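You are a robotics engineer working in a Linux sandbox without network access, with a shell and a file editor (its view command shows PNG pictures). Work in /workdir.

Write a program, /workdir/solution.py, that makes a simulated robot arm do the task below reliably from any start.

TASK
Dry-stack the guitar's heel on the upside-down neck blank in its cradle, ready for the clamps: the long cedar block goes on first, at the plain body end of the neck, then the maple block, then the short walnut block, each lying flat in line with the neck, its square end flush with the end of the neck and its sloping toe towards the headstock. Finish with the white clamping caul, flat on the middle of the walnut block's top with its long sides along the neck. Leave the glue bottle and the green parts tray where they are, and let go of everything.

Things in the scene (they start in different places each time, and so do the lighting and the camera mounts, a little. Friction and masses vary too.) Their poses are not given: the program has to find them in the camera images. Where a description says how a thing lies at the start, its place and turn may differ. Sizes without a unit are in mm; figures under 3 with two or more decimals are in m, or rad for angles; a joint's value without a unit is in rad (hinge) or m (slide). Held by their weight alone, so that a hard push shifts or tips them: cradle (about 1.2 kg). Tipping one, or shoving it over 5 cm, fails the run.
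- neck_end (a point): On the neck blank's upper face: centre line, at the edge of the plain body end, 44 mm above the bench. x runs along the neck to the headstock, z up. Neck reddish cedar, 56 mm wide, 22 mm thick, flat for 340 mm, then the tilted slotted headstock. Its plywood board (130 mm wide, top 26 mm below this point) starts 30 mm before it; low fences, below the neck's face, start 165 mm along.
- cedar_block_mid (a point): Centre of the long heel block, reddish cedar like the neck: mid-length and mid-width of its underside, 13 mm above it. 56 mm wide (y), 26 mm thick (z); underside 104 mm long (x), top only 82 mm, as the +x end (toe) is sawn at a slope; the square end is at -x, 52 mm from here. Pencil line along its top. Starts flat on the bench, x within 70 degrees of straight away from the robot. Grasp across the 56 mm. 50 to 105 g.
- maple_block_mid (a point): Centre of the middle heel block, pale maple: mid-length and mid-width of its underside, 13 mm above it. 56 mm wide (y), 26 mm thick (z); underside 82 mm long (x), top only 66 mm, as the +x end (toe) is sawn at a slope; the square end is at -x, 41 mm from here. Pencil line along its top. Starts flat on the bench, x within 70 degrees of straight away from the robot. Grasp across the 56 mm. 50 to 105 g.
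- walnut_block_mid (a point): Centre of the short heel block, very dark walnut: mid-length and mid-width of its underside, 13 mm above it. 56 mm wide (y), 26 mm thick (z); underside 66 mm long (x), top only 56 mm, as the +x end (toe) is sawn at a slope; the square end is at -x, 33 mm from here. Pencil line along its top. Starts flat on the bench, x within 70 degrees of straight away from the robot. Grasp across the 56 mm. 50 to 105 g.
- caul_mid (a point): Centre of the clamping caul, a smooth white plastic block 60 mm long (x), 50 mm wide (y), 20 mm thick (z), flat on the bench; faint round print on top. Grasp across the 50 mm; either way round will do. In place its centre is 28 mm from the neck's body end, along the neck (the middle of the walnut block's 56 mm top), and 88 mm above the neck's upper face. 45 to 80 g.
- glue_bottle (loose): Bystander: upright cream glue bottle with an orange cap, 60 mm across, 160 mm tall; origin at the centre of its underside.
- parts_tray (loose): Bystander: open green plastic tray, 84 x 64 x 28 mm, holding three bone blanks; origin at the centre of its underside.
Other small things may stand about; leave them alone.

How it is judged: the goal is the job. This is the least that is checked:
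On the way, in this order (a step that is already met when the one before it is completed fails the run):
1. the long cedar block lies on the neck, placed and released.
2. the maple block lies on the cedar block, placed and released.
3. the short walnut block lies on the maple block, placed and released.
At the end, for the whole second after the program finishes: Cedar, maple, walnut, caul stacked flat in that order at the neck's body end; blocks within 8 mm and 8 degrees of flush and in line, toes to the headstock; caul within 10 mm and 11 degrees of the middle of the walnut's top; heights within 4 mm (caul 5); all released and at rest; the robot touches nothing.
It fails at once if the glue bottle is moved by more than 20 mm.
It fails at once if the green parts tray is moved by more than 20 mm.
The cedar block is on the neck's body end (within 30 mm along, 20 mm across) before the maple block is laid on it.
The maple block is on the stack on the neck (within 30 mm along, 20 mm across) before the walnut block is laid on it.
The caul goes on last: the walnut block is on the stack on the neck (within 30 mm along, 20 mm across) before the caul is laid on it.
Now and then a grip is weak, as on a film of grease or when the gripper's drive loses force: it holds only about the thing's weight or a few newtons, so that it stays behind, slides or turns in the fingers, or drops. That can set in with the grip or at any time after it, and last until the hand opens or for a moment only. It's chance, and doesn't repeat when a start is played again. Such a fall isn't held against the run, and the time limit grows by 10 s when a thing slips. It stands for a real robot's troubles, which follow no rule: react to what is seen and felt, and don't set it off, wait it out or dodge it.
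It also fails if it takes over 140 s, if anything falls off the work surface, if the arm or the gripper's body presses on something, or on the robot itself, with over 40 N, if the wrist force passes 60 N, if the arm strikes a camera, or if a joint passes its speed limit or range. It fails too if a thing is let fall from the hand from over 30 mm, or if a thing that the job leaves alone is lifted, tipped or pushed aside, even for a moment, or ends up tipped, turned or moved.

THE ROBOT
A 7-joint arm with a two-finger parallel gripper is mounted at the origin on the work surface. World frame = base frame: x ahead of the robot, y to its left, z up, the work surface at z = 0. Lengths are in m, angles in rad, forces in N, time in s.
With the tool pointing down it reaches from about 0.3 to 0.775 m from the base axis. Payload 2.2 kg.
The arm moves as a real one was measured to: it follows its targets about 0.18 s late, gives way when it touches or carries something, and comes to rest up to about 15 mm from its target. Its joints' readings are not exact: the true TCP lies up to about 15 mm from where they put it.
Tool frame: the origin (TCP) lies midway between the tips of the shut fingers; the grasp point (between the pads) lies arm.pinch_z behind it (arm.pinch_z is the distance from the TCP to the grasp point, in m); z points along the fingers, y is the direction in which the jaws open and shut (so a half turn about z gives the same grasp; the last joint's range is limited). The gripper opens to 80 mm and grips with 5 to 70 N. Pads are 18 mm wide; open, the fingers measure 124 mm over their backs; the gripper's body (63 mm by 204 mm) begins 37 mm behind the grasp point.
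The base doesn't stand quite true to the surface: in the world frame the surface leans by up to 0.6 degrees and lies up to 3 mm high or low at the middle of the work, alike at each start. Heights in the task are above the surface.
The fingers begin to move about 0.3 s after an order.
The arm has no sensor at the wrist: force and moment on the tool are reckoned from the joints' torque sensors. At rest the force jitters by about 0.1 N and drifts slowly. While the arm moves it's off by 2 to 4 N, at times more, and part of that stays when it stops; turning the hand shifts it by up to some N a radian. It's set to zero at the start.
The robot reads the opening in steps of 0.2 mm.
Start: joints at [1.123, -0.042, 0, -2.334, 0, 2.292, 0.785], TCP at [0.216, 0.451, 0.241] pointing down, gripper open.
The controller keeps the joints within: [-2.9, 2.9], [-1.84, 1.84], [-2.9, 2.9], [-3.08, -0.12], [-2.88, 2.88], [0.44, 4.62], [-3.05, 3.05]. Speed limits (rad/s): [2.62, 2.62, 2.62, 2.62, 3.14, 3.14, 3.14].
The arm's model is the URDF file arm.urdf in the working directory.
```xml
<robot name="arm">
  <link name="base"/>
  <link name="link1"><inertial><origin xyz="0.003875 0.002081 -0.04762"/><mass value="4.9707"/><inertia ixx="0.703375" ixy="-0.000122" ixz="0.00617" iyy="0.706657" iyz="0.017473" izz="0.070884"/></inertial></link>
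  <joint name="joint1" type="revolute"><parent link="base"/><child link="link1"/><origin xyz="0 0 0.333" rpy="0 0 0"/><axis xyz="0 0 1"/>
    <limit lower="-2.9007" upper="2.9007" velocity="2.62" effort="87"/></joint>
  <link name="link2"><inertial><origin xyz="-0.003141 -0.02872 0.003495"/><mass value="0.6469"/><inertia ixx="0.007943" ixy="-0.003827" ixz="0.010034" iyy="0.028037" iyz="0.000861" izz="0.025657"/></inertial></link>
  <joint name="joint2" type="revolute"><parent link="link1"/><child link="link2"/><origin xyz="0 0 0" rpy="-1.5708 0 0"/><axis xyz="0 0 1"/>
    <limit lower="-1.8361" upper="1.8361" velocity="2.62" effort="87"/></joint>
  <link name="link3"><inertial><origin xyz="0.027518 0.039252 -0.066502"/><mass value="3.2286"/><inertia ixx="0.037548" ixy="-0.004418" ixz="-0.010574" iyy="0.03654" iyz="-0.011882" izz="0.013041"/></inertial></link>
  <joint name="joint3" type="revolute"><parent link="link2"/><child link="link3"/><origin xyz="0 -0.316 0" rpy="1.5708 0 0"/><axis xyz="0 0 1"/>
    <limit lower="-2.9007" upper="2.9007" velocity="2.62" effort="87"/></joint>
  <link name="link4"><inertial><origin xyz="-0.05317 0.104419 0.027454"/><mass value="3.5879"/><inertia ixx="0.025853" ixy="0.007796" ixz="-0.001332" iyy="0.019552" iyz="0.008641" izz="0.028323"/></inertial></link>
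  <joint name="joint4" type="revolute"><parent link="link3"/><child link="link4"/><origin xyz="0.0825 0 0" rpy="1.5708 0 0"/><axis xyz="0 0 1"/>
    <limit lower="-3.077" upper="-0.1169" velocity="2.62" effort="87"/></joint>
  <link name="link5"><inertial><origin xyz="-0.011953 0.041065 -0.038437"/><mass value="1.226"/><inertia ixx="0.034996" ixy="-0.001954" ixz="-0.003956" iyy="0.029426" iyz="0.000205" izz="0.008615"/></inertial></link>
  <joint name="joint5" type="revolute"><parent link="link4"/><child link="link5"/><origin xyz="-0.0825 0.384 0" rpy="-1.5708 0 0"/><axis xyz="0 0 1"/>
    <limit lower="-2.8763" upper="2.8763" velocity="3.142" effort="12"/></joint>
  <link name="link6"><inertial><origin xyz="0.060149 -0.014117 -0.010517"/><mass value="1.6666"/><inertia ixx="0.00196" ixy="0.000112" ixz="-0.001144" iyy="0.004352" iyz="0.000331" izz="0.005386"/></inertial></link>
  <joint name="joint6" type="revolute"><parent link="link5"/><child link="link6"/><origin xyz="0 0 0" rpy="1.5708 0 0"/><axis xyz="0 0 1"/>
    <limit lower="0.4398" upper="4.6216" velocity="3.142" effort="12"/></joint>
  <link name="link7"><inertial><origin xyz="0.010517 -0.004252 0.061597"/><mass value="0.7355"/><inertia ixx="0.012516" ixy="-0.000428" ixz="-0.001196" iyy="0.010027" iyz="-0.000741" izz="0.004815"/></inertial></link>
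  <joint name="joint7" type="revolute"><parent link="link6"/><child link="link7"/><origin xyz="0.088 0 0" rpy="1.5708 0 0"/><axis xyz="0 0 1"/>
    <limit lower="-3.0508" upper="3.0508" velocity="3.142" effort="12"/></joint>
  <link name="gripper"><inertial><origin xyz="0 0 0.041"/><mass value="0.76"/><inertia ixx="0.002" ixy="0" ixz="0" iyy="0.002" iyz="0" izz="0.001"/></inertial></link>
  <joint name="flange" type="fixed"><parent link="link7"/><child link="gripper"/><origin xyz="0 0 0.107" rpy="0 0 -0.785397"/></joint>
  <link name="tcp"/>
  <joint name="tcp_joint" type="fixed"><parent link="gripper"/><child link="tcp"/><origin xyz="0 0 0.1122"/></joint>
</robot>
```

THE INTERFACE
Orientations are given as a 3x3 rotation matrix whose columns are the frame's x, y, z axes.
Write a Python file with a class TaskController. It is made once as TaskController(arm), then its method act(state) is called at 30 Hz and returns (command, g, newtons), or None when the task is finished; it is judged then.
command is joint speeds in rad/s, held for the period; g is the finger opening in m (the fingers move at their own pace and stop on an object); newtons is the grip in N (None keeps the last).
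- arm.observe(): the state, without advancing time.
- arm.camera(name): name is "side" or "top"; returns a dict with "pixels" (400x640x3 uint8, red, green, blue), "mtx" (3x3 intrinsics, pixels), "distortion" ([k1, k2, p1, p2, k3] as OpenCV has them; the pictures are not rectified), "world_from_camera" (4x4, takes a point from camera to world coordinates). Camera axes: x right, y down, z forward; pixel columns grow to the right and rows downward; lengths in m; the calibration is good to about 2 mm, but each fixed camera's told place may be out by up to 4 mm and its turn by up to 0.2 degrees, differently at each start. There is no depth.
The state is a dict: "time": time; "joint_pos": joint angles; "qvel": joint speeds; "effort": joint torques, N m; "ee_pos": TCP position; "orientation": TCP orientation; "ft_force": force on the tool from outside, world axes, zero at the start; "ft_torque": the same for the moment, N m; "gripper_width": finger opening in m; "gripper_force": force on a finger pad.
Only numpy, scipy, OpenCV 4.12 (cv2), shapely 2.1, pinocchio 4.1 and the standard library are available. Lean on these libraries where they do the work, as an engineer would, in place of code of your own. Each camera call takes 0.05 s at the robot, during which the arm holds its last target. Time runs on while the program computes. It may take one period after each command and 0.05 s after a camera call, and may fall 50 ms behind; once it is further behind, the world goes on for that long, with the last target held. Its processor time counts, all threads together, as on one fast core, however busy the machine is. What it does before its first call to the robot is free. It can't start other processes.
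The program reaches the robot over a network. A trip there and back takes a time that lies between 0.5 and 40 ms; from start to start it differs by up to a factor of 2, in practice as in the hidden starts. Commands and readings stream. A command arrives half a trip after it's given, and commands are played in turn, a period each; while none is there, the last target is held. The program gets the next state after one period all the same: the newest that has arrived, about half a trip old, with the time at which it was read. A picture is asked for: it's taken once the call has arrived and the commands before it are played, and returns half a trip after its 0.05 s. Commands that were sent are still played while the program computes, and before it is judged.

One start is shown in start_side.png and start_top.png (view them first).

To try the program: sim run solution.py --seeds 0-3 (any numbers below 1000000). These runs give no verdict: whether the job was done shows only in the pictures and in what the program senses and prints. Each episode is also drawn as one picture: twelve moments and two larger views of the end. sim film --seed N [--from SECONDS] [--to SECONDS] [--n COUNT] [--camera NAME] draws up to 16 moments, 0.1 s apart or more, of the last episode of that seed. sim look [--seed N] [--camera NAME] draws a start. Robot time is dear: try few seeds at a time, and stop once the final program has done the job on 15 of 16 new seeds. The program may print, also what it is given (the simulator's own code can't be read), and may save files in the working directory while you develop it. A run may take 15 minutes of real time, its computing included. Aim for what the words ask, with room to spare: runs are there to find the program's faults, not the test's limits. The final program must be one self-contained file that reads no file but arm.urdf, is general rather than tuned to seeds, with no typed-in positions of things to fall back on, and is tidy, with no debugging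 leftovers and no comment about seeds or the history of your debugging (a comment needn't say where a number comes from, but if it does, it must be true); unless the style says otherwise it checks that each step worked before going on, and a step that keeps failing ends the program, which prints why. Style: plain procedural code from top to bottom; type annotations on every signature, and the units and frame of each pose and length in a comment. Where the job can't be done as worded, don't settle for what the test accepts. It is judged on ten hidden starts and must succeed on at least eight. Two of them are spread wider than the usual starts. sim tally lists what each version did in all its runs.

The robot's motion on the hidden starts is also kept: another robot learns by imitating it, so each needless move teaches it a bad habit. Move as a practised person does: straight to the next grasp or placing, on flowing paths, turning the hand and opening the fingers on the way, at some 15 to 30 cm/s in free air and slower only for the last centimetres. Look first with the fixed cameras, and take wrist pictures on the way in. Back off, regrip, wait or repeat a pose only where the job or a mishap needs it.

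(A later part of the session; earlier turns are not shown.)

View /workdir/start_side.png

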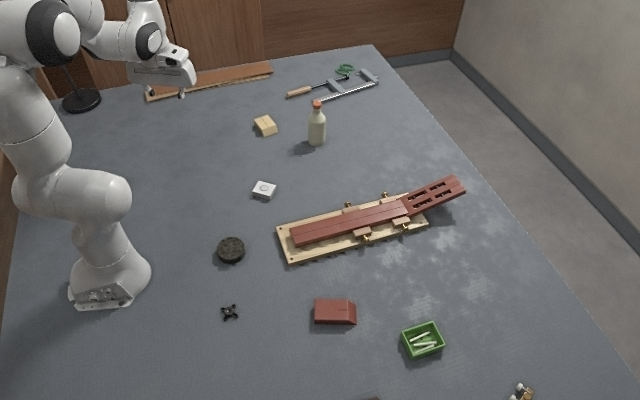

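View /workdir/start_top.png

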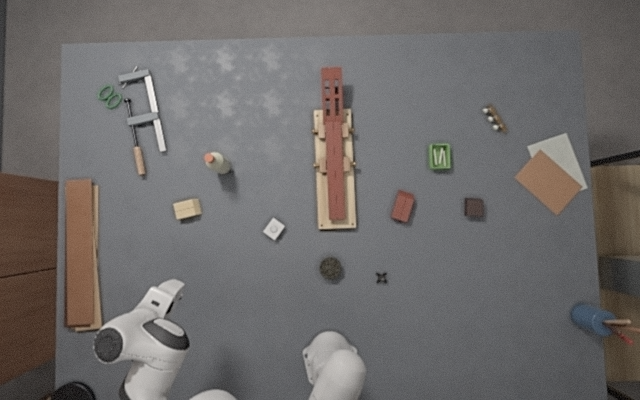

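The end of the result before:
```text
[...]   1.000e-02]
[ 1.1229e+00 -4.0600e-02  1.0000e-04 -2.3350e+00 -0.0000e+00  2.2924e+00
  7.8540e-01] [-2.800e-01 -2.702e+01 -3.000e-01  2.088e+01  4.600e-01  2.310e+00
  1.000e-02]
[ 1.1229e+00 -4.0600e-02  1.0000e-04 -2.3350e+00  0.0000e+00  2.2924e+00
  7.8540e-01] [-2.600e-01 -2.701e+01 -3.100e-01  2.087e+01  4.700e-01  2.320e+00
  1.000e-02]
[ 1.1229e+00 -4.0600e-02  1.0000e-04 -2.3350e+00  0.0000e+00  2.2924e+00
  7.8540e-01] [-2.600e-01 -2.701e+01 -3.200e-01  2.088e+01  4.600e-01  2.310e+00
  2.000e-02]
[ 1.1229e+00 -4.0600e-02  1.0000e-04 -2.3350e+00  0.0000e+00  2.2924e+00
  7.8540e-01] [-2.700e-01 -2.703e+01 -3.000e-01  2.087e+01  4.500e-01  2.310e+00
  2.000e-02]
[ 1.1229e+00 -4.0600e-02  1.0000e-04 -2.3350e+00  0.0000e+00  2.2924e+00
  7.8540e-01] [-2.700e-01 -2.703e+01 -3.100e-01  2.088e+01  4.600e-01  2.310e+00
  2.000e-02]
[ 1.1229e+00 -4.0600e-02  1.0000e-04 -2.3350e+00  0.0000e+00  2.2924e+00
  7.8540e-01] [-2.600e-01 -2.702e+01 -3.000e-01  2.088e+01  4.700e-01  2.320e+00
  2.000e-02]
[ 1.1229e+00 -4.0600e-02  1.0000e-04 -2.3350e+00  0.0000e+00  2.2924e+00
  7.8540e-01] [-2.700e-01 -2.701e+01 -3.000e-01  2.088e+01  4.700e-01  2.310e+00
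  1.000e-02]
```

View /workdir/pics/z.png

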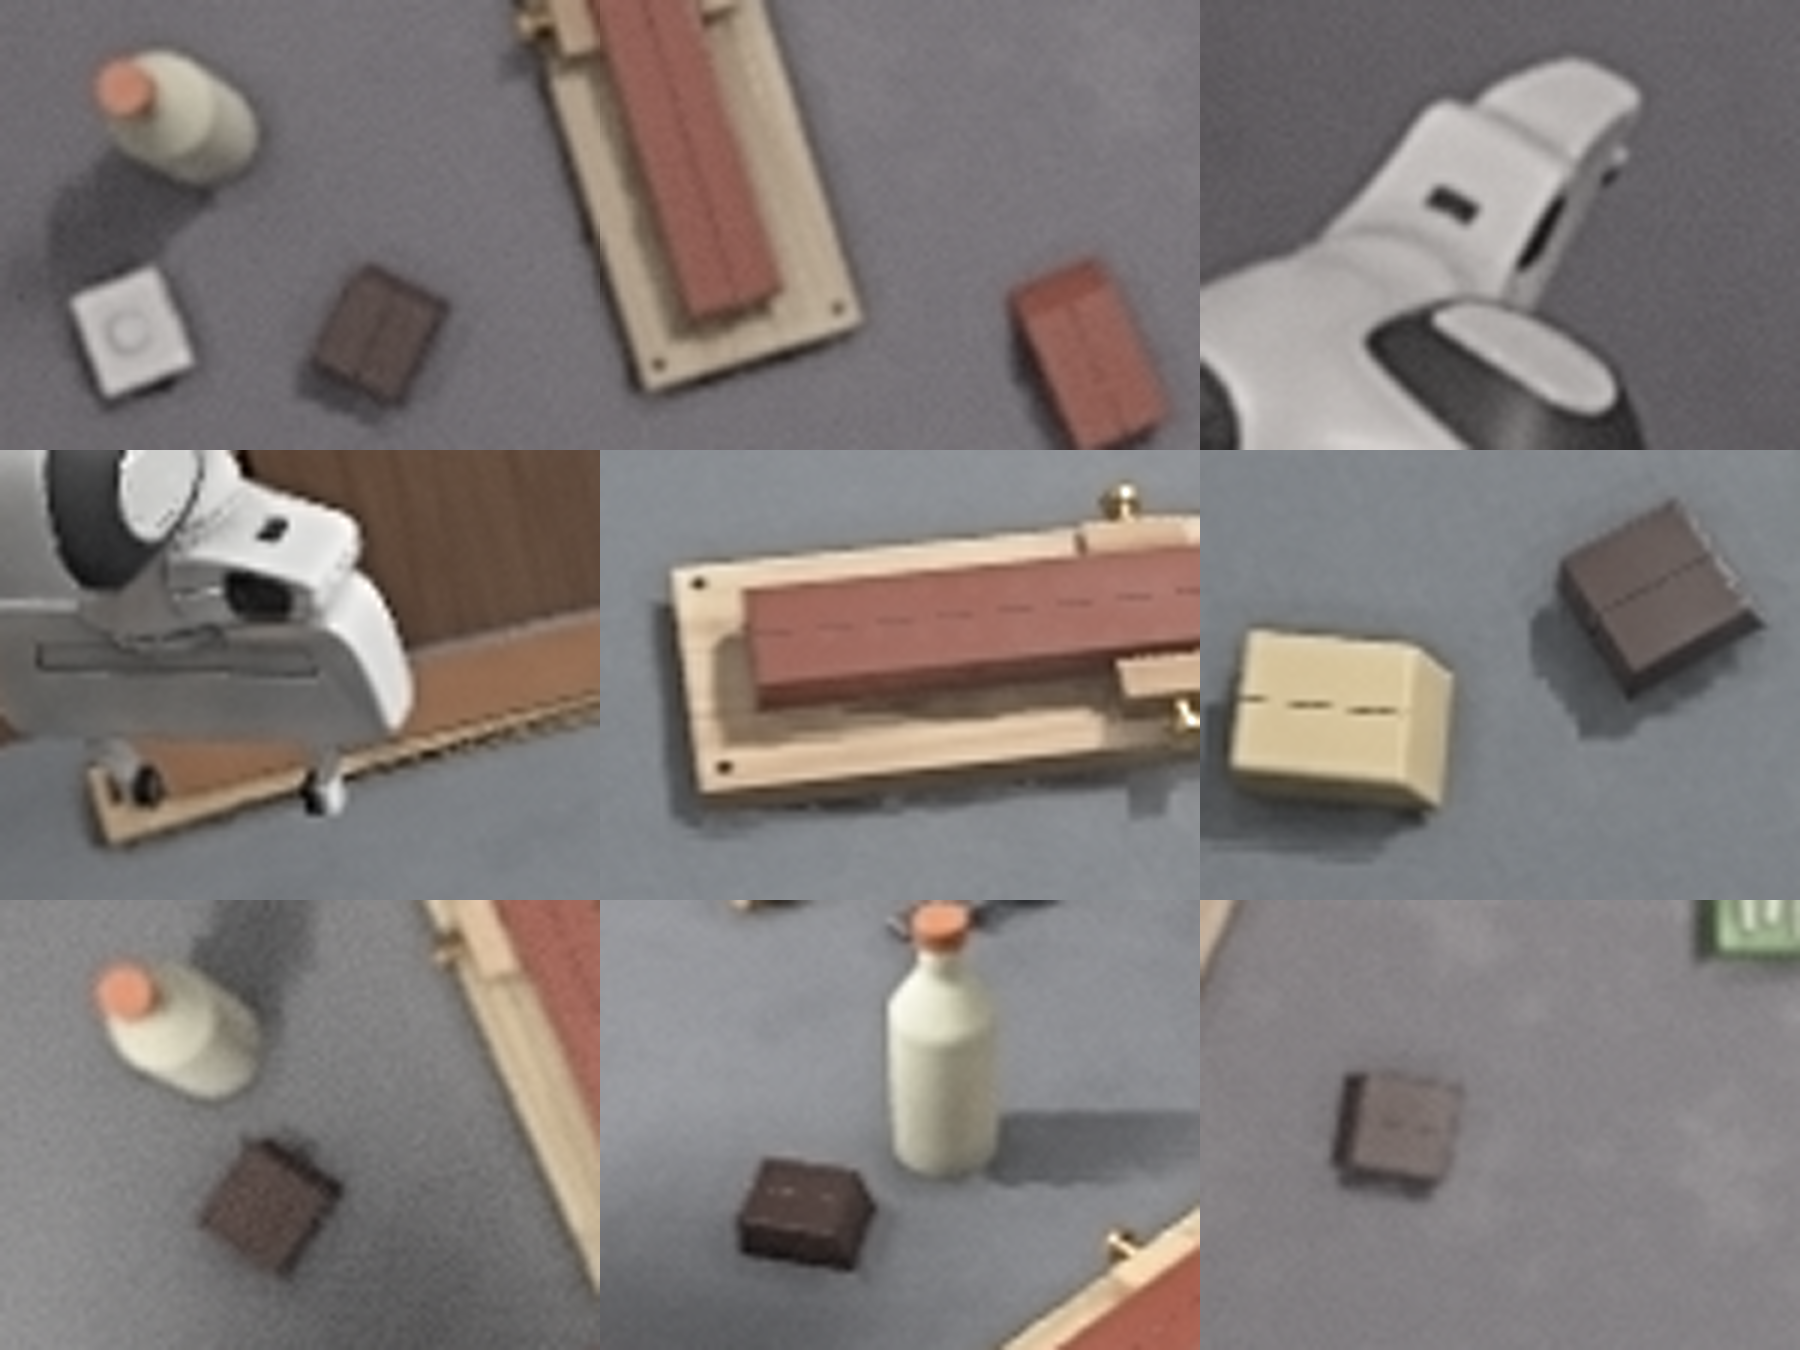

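```bash
cd /workdir; cat > dev/tour.py <<'E'
import numpy as np, pickle, time, pinocchio as pin
M=pin.buildModelFromUrdf('arm.urdf');D=M.createData();F=M.getFrameId('tcp')
def fk(q):
    pin.framesForwardKinematics(M,D,q);return D.oMf[F].copy()
def Rd(y): return np.array([[np.cos(y),np.sin(y),0],[np.sin(y),-np.cos(y),0],[0,0,-1]])
def ik(p,R,q):
    q=q.copy()
    for _ in range(20):
        T=fk(q);e=np.r_[p-T.translation,pin.log3(R@T.rotation.T)]
        if np.abs(e).max()<1e-6:break
        J=pin.computeFrameJacobian(M,D,q,F,pin.LOCAL_WORLD_ALIGNED);J[:,2]=0
        q+=np.linalg.pinv(J)@e
    return q
class TaskController:
    def __init__(s, arm): s.arm=arm;s.g=s.run();s.log=[]
    def act(s, st):
        s.st=st;return next(s.g,None)
    def run(s):
        q=s.st['joint_pos'].copy();c=np.r_[s.st['ee_pos'],1.123];shots=[]
        def shot(): shots.append({'st':s.st,'top':s.arm.camera('top'),'side':s.arm.camera('side')})
        shot()
        P=[(.42,.40,.08,.5,.08),(.42,.22,.08,-.6,.08),(.42,.2,.08,1.2,.08),(.48,0.05,.13,.3,.056),(.58,-.1,.13,-.3,.056),(.45,-.25,.08,.8,.08),(.55,-.3,.08,-.4,.08),(.45,-.45,.08,-1.5,.08),(.35,-.3,.08,0,.08),(.48,0.05,.13,.3,.056)]
        for w in P:
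            n=np.array(w[:4]);N=int(30*max(1.2,np.linalg.norm((n-c)[:3])/.18,abs(n[3]-c[3])/1.1))
            for i in range(1,N+25):
                u=min(1,i/N);u=u**3*(10-15*u+6*u*u);x=c+(n-c)*u
                qn=ik(x[:3],Rd(x[3]),q);v=(qn-q)*30;q=qn
                s.log.append((q.copy(),s.st));yield v,w[4],20
            c=n;shot()
        fn='/workdir/data/t_%d.pkl'%time.time_ns();print('FILE',fn)
        pickle.dump((shots,s.log),open(fn,'wb'))
E
sim run dev/tour.py --seeds 9-10 | tee /tmp/o.txt; python3 - <<'E'
import re,os,glob
t=open('/tmp/o.txt').read()
for s,f in re.findall(r'seed (\d+): ran.*?FILE (\S+)',t,re.S): os.rename(f,f'data/t{s}.pkl')
import pickle,numpy as np,cv2
def proj(c,P):
    T=np.linalg.inv(c['world_from_camera']);return cv2.projectPoints(np.array(P,float).reshape(-1,3),cv2.Rodrigues(T[:3,:3])[0],T[:3,3],c['mtx'],c['distortion'])[0].reshape(-1,2)
for s in(9,10):
  shots,log=pickle.load(open(f'data/t{s}.pkl','rb'))
  ims=[]
  for n in('side','top'):
    for sh in shots:
        st=sh['st'];c=sh[n];w=st['gripper_width']/2
        P=np.array([[0,0,-.06],[0,w,0],[0,-w,0]])@st['orientation'].T+st['ee_pos'];u=proj(c,P)
        k=2.6;A=np.array([[k,0,160-k*u[0,0]],[0,k,160-k*u[0,1]]])
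        im=cv2.warpAffine(c['pixels'][:,:,::-1].copy(),A,(320,320),flags=cv2.INTER_CUBIC)
        for p in u[1:]:cv2.circle(im,tuple(np.round(A@np.r_[p,1]).astype(int)),2,(0,0,255),-1)
        ims.append(im)
    ims.append(im*0)
  cv2.imwrite(f'pics/t{s}.png',np.vstack([np.hstack(ims[i:i+6]) for i in range(0,24,6)]))
E
python3 -c "import matplotlib;print(matplotlib.__version__)"
```

View /workdir/pics/t9.png

View /workdir/pics/t10.png

```text
seed 9: ran (24.15 s)
  peaks (forces smoothed over 0.04 s; joint_speed as a share of its limit): {'wrist_N': 1.61, 'joint_speed': 0.7}
  printed:
    FILE /workdir/data/t_1799188669988897283.pkl
seed 10: ran (24.17 s)
  peaks (forces smoothed over 0.04 s; joint_speed as a share of its limit): {'wrist_N': 1.61, 'joint_speed': 0.7}
  printed:
    FILE /workdir/data/t_1799188670768317083.pkl
seed 9 drawn, picture: /workdir/pics/film_18_9.png
seed 10 drawn, picture: /workdir/pics/film_18_10.png
2 run
Traceback (most recent call last):
  File "<string>", line 1, in <module>
    import matplotlib;print(matplotlib.__version__)
    ^^^^^^^^^^^^^^^^^
ModuleNotFoundError: No module named 'matplotlib'
```

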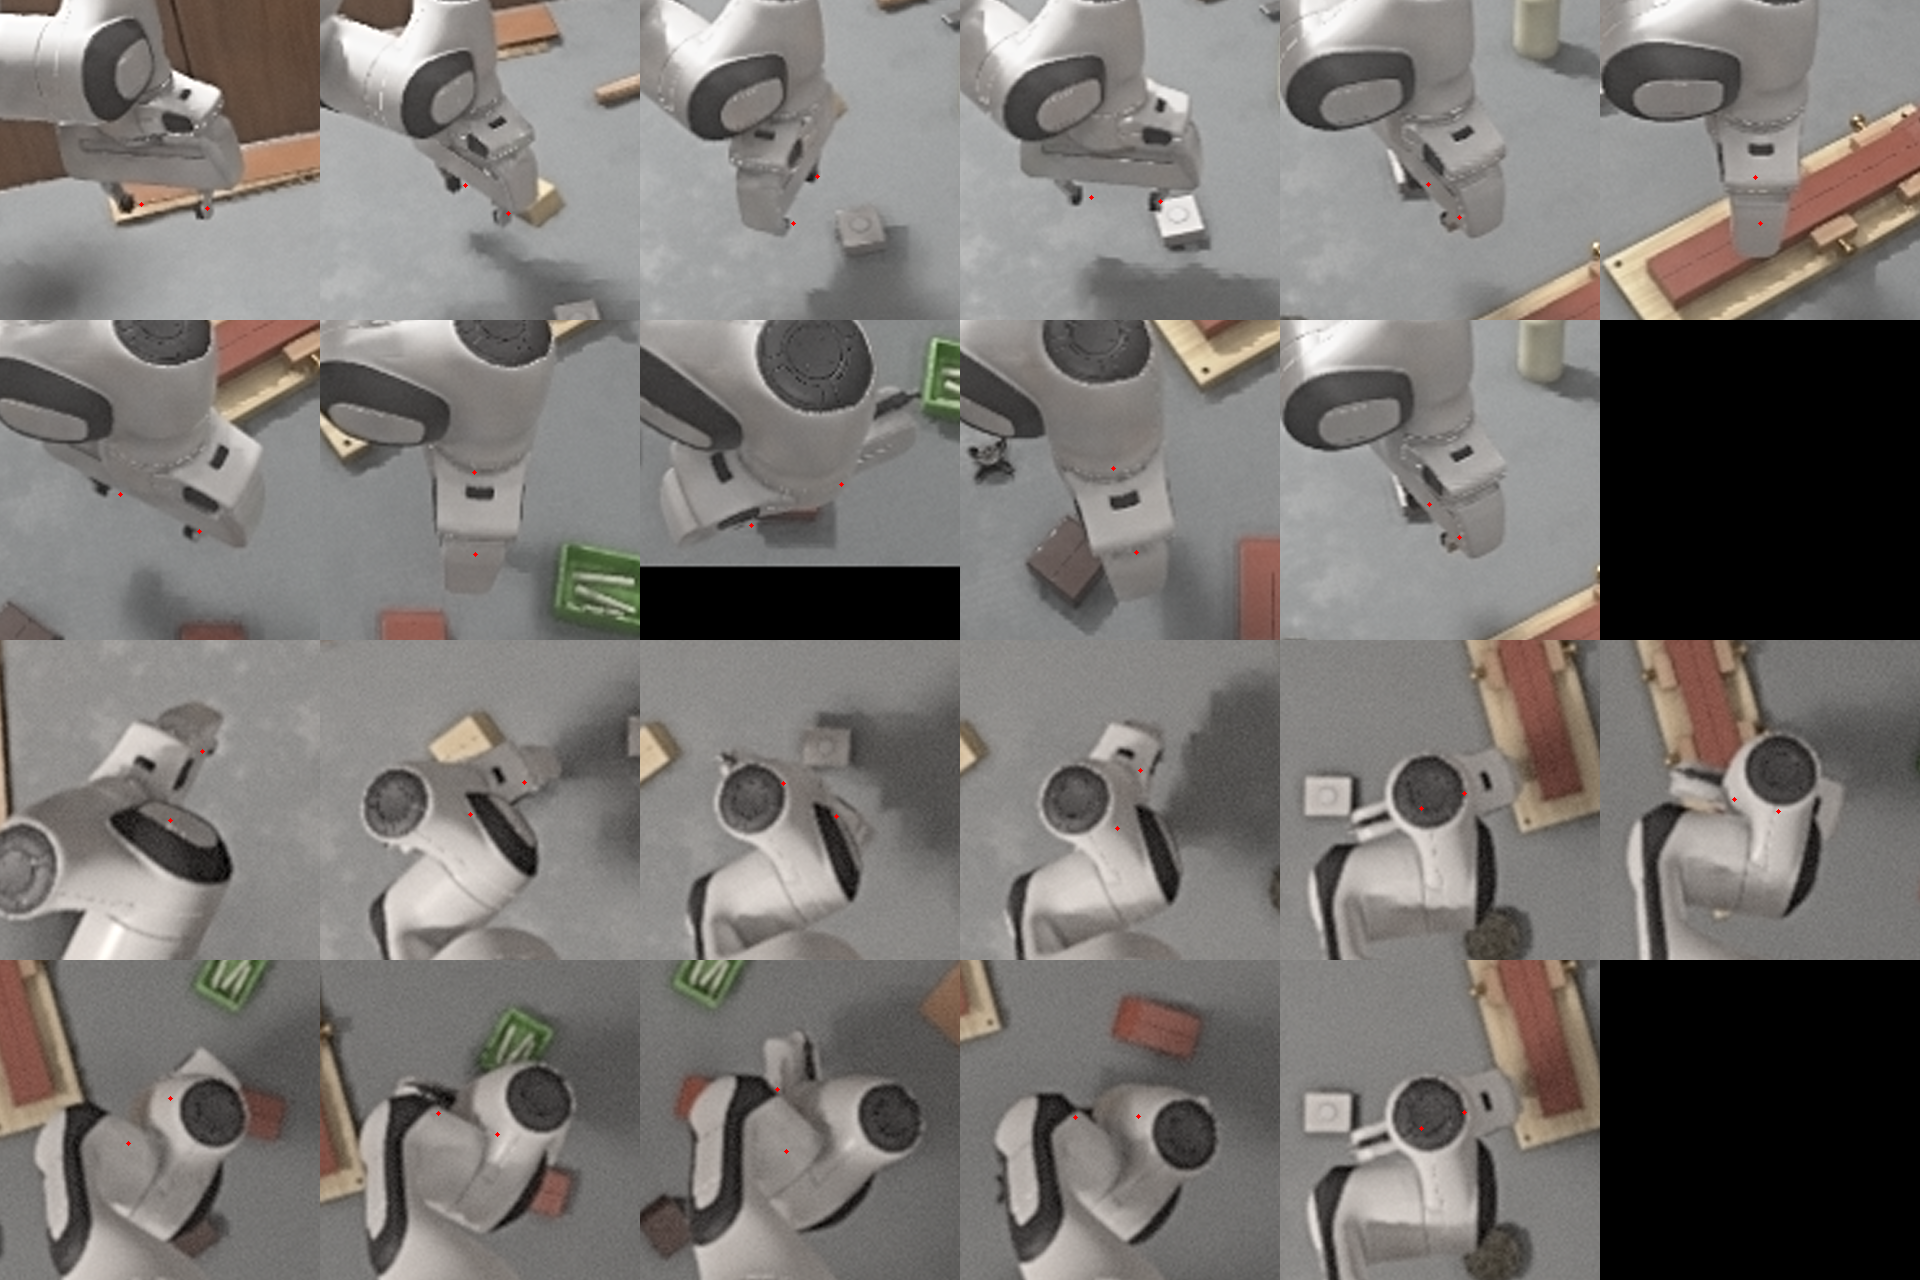

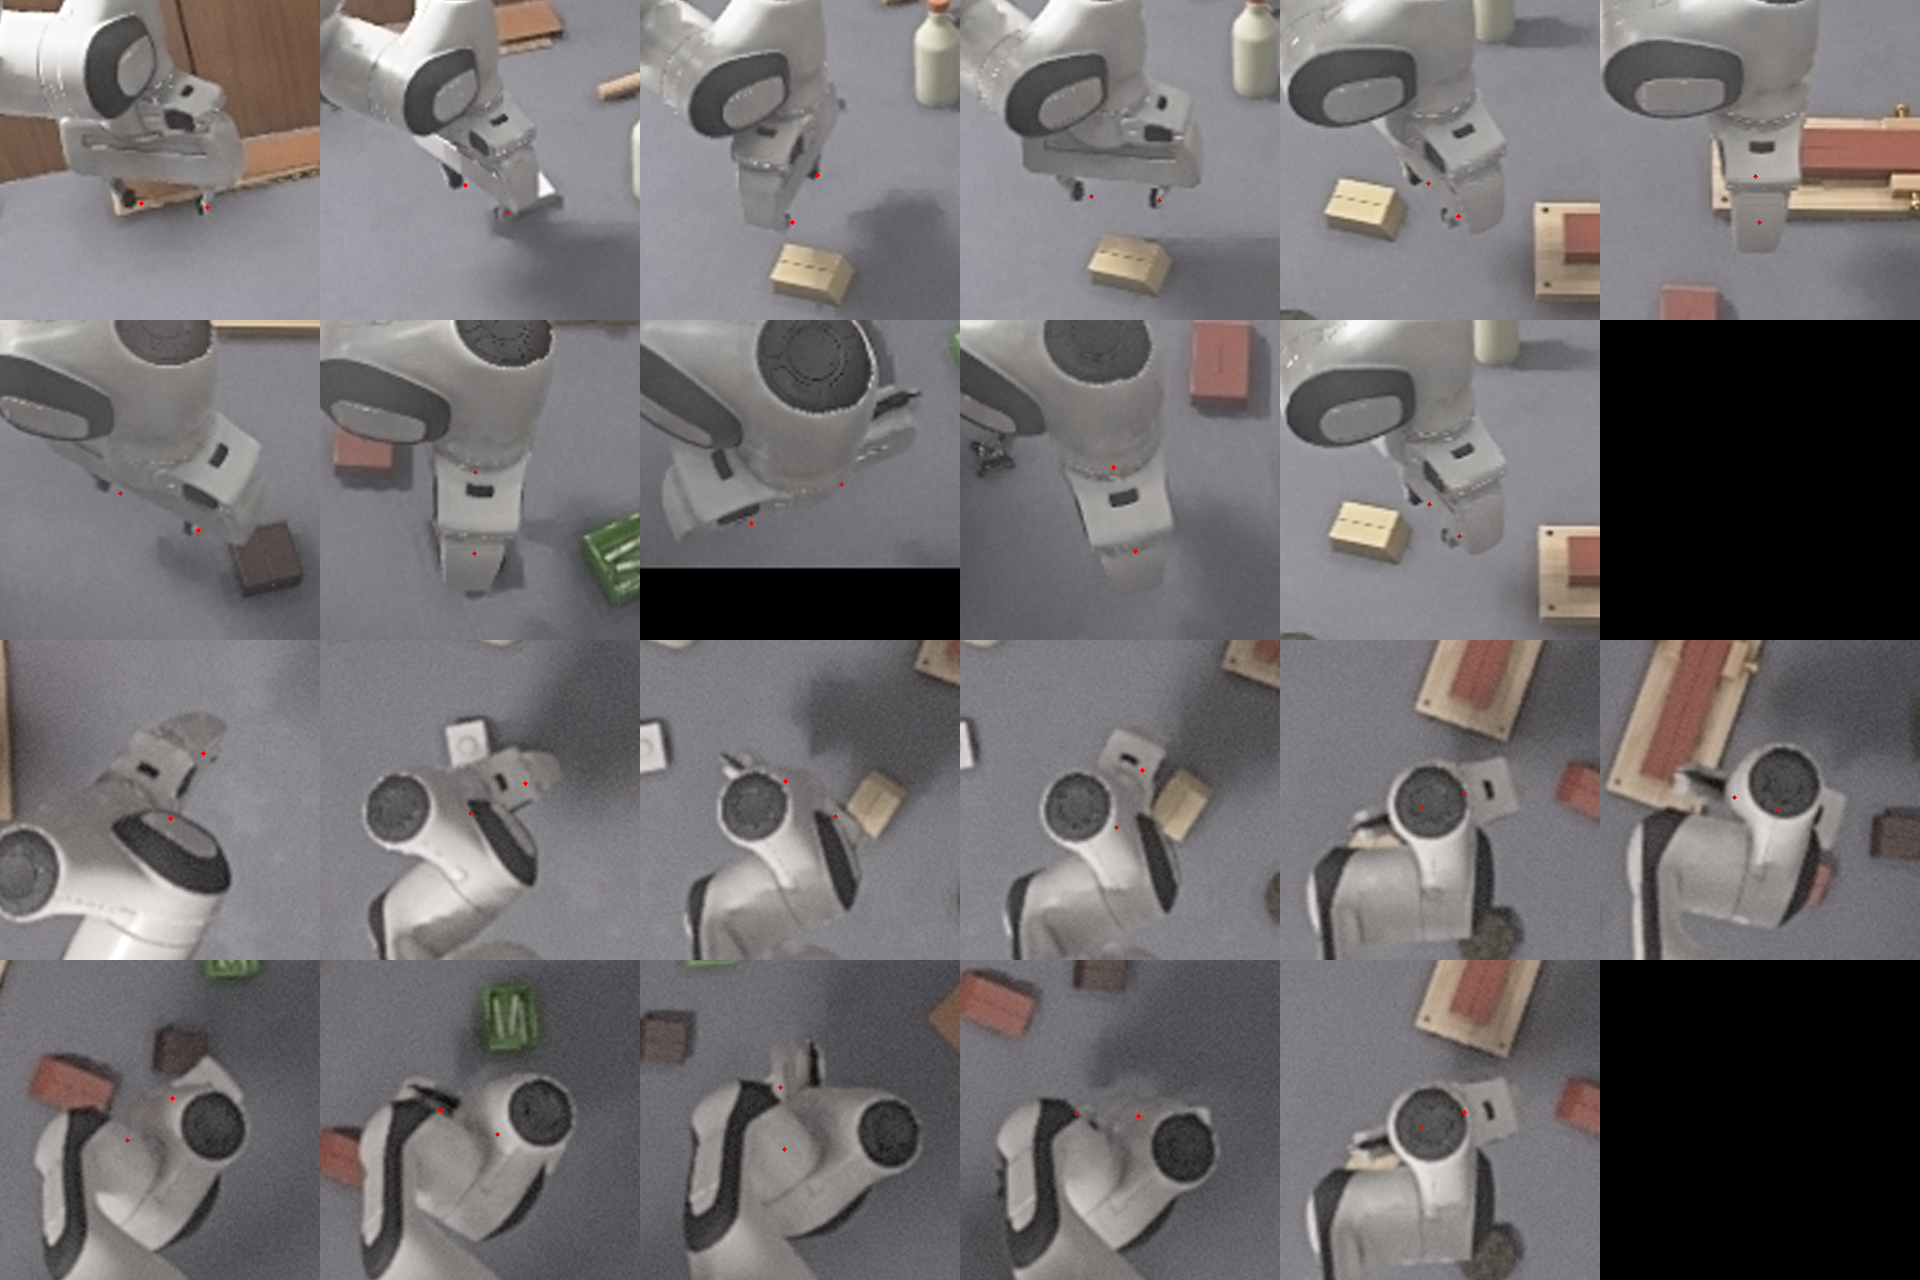

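```bash
cd /workdir; cat > dev/c.py <<'E'
import pickle,numpy as np,cv2,sys
sys.path[:0]=['/workdir','/workdir/dev']
np.set_printoptions(precision=2,suppress=True,linewidth=200)
L=lambda s:pickle.load(open(f'/workdir/data/{s}.pkl','rb'))
def proj(c,P):
    T=np.linalg.inv(c['world_from_camera']);return cv2.projectPoints(np.array(P,float).reshape(-1,3),cv2.Rodrigues(T[:3,:3])[0],T[:3,3],c['mtx'],c['distortion'])[0].reshape(-1,2)
def plot(fn,t,rows,W=1800,H=200):
    out=[]
    for name,Y in rows:
        Y=np.array(Y,float).reshape(len(t),-1);im=np.full((H,W,3),255,np.uint8);lo,hi=Y.min(),Y.max()+1e-9
        x=(t-t[0])/(t[-1]-t[0])*(W-1);f=lambda y:H-5-(y-lo)/(hi-lo)*(H-10)
        for s in range(int(np.ceil(t[0])),int(t[-1])+1):
            X=int((s-t[0])/(t[-1]-t[0])*(W-1));cv2.line(im,(X,0),(X,H),(225,)*3);cv2.putText(im,str(s),(X,H-3),0,.35,(0,0,0))
        cv2.line(im,(0,int(f(0))),(W,int(f(0))),(150,)*3);im[-1]=0
        for k,y in enumerate(Y.T):cv2.polylines(im,[np.c_[x,f(y)].astype(np.int32)],False,[(0,0,255),(0,160,0),(255,0,0),(0,0,0),(200,0,200),(0,180,180),(180,180,0)][k],1,cv2.LINE_AA)
        cv2.putText(im,f'{name} [{lo:.2f},{hi:.2f}]',(5,15),0,.5,(0,0,0));out.append(im)
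    cv2.imwrite(fn,np.vstack(out))
def tile(ims,n):
    ims=list(ims)
    while len(ims)%n:ims.append(ims[0]*0)
    return np.vstack([np.hstack(ims[i:i+n]) for i in range(0,len(ims),n)])
E
python3 - <<'E'
import sys;sys.path.append('dev')
from c import *
from tour import fk
shots,log=L('t9')
t=np.array([s['time'] for q,s in log]);Q=np.array([q for q,s in log]);A=np.array([s['joint_pos'] for q,s in log])
Qd=np.array([np.interp(t-.21,t,q) for q in Q.T]).T
P=np.array([fk(q).translation for q in Qd]);E=np.array([s['ee_pos'] for q,s in log])
plot('pics/p.png',t,[('v',np.gradient(Q,axis=0)*30),('pos err',(E-P)*1e3),('qerr1-4',(A-Qd)[:,:4]*1e3),('qerr5-7',(A-Qd)[:,4:]*1e3),('F',[s['ft_force'] for q,s in log]),('T',[s['ft_torque'] for q,s in log])])
for sd in('t9','t10'):
  shots,log=L(sd)
  for sh in shots[1:]:
    i=np.argmin([abs(s['time']+.04-sh['st']['time']) for q,s in log]);q,s=log[i]
    print((s['joint_pos']-q)*1e3,(s['ee_pos']-fk(q).translation)*1e3,s['ft_force'],(s['ee_pos']-fk(s['joint_pos']).translation)*1e3)
print(np.unique(np.diff(t).round(3)))
E
```

View /workdir/pics/p.png

```text
[  2.1   -8.05  -3.6  -16.68   0.11   0.33 -20.68] [-3.78 -5.05 -1.37] [-1.58 -1.47 -1.77] [ 0. -0.  0.]
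[  3.15  25.02  -5.44  23.22   0.09 -16.37 -21.05] [ 2.88 -0.05 -6.01] [-1.65 -1.02 -1.77] [ 0. -0.  0.]
[ 11.67  27.19  -4.43  24.63   0.09 -13.28  25.25] [ 1.77  4.35 -6.2 ] [ 0.23 -0.53 -1.7 ] [ 0. -0.  0.]
[  3.52   9.76  -4.58 -12.34   0.04  30.8  -20.76] [-1.46 -0.78 -6.35] [-1.68 -0.71 -1.41] [ 0. -0.  0.]
[  3.18 -12.52  -4.48 -29.96   0.08  28.88 -20.75] [-5.22 -0.03 -1.86] [-2.74 -1.3  -0.77] [-0. -0.  0.]
[  2.62  23.69  -2.17  22.22   0.09 -13.08  21.08] [ 2.46 -1.24 -5.97] [-0.82 -2.09 -0.84] [-0. -0.  0.]
[ -0.92 -14.06  -0.98 -32.19   0.1   29.04 -21.23] [-5.35  1.54 -1.04] [-2.89 -0.85 -0.37] [-0. -0.  0.]
[  2.21 -16.64  -4.92 -35.1    0.11  27.61 -21.25] [-5.78  3.11 -0.69] [-3.36 -1.1  -0.86] [-0. -0.  0.]
[ -0.22  20.02   0.04  18.12   0.08 -13.44  20.74] [ 1.3  -1.23 -4.82] [-0.56 -2.22 -1.23] [-0. -0. -0.]
[ -4.88 -15.55   3.85 -28.41   0.04  26.38 -19.29] [-5.38 -0.97 -0.33] [-1.12 -1.41 -1.12] [ 0. -0. -0.]
[  2.12  -8.06  -3.6  -16.68   0.09   0.33 -20.67] [-3.79 -5.04 -1.36] [-0.52  0.46  0.36] [ 0. -0.  0.]
[  3.15  25.    -5.42  23.23   0.08 -16.36 -21.04] [ 2.89 -0.03 -6.  ] [ 1.9   1.04 -0.18] [ 0. -0.  0.]
[ 11.68  27.18  -4.43  24.64   0.08 -13.27  25.25] [ 1.78  4.36 -6.19] [-0.77  0.98  0.33] [ 0. -0.  0.]
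[  3.53   9.75  -4.58 -12.33   0.04  30.8  -20.77] [-1.45 -0.78 -6.34] [-0.44  0.76  0.75] [ 0. -0.  0.]
[  3.18 -12.53  -4.48 -29.95   0.07  28.89 -20.75] [-5.21 -0.02 -1.85] [0.42 0.88 0.48] [-0. -0.  0.]
[  2.63  23.68  -2.15  22.23   0.08 -13.07  21.09] [ 2.47 -1.23 -5.96] [0.04 0.04 0.62] [-0. -0.  0.]
[ -0.92 -14.07  -0.97 -32.2    0.1   29.04 -21.23] [-5.34  1.54 -1.04] [ 0.73  1.64 -0.98] [-0. -0.  0.]
[  2.21 -16.65  -4.92 -35.09   0.1   27.62 -21.25] [-5.76  3.11 -0.68] [ 1.42 -0.19  0.51] [-0. -0.  0.]
[ -0.21  20.01   0.04  18.13   0.08 -13.44  20.75] [ 1.31 -1.23 -4.81] [ 0.48  0.51 -0.17] [-0. -0. -0.]
[ -4.88 -15.57   3.87 -28.4    0.04  26.39 -19.29] [-5.36 -0.96 -0.32] [-0.04 -0.07 -0.16] [ 0. -0. -0.]
[0.03 0.13 0.14]
```

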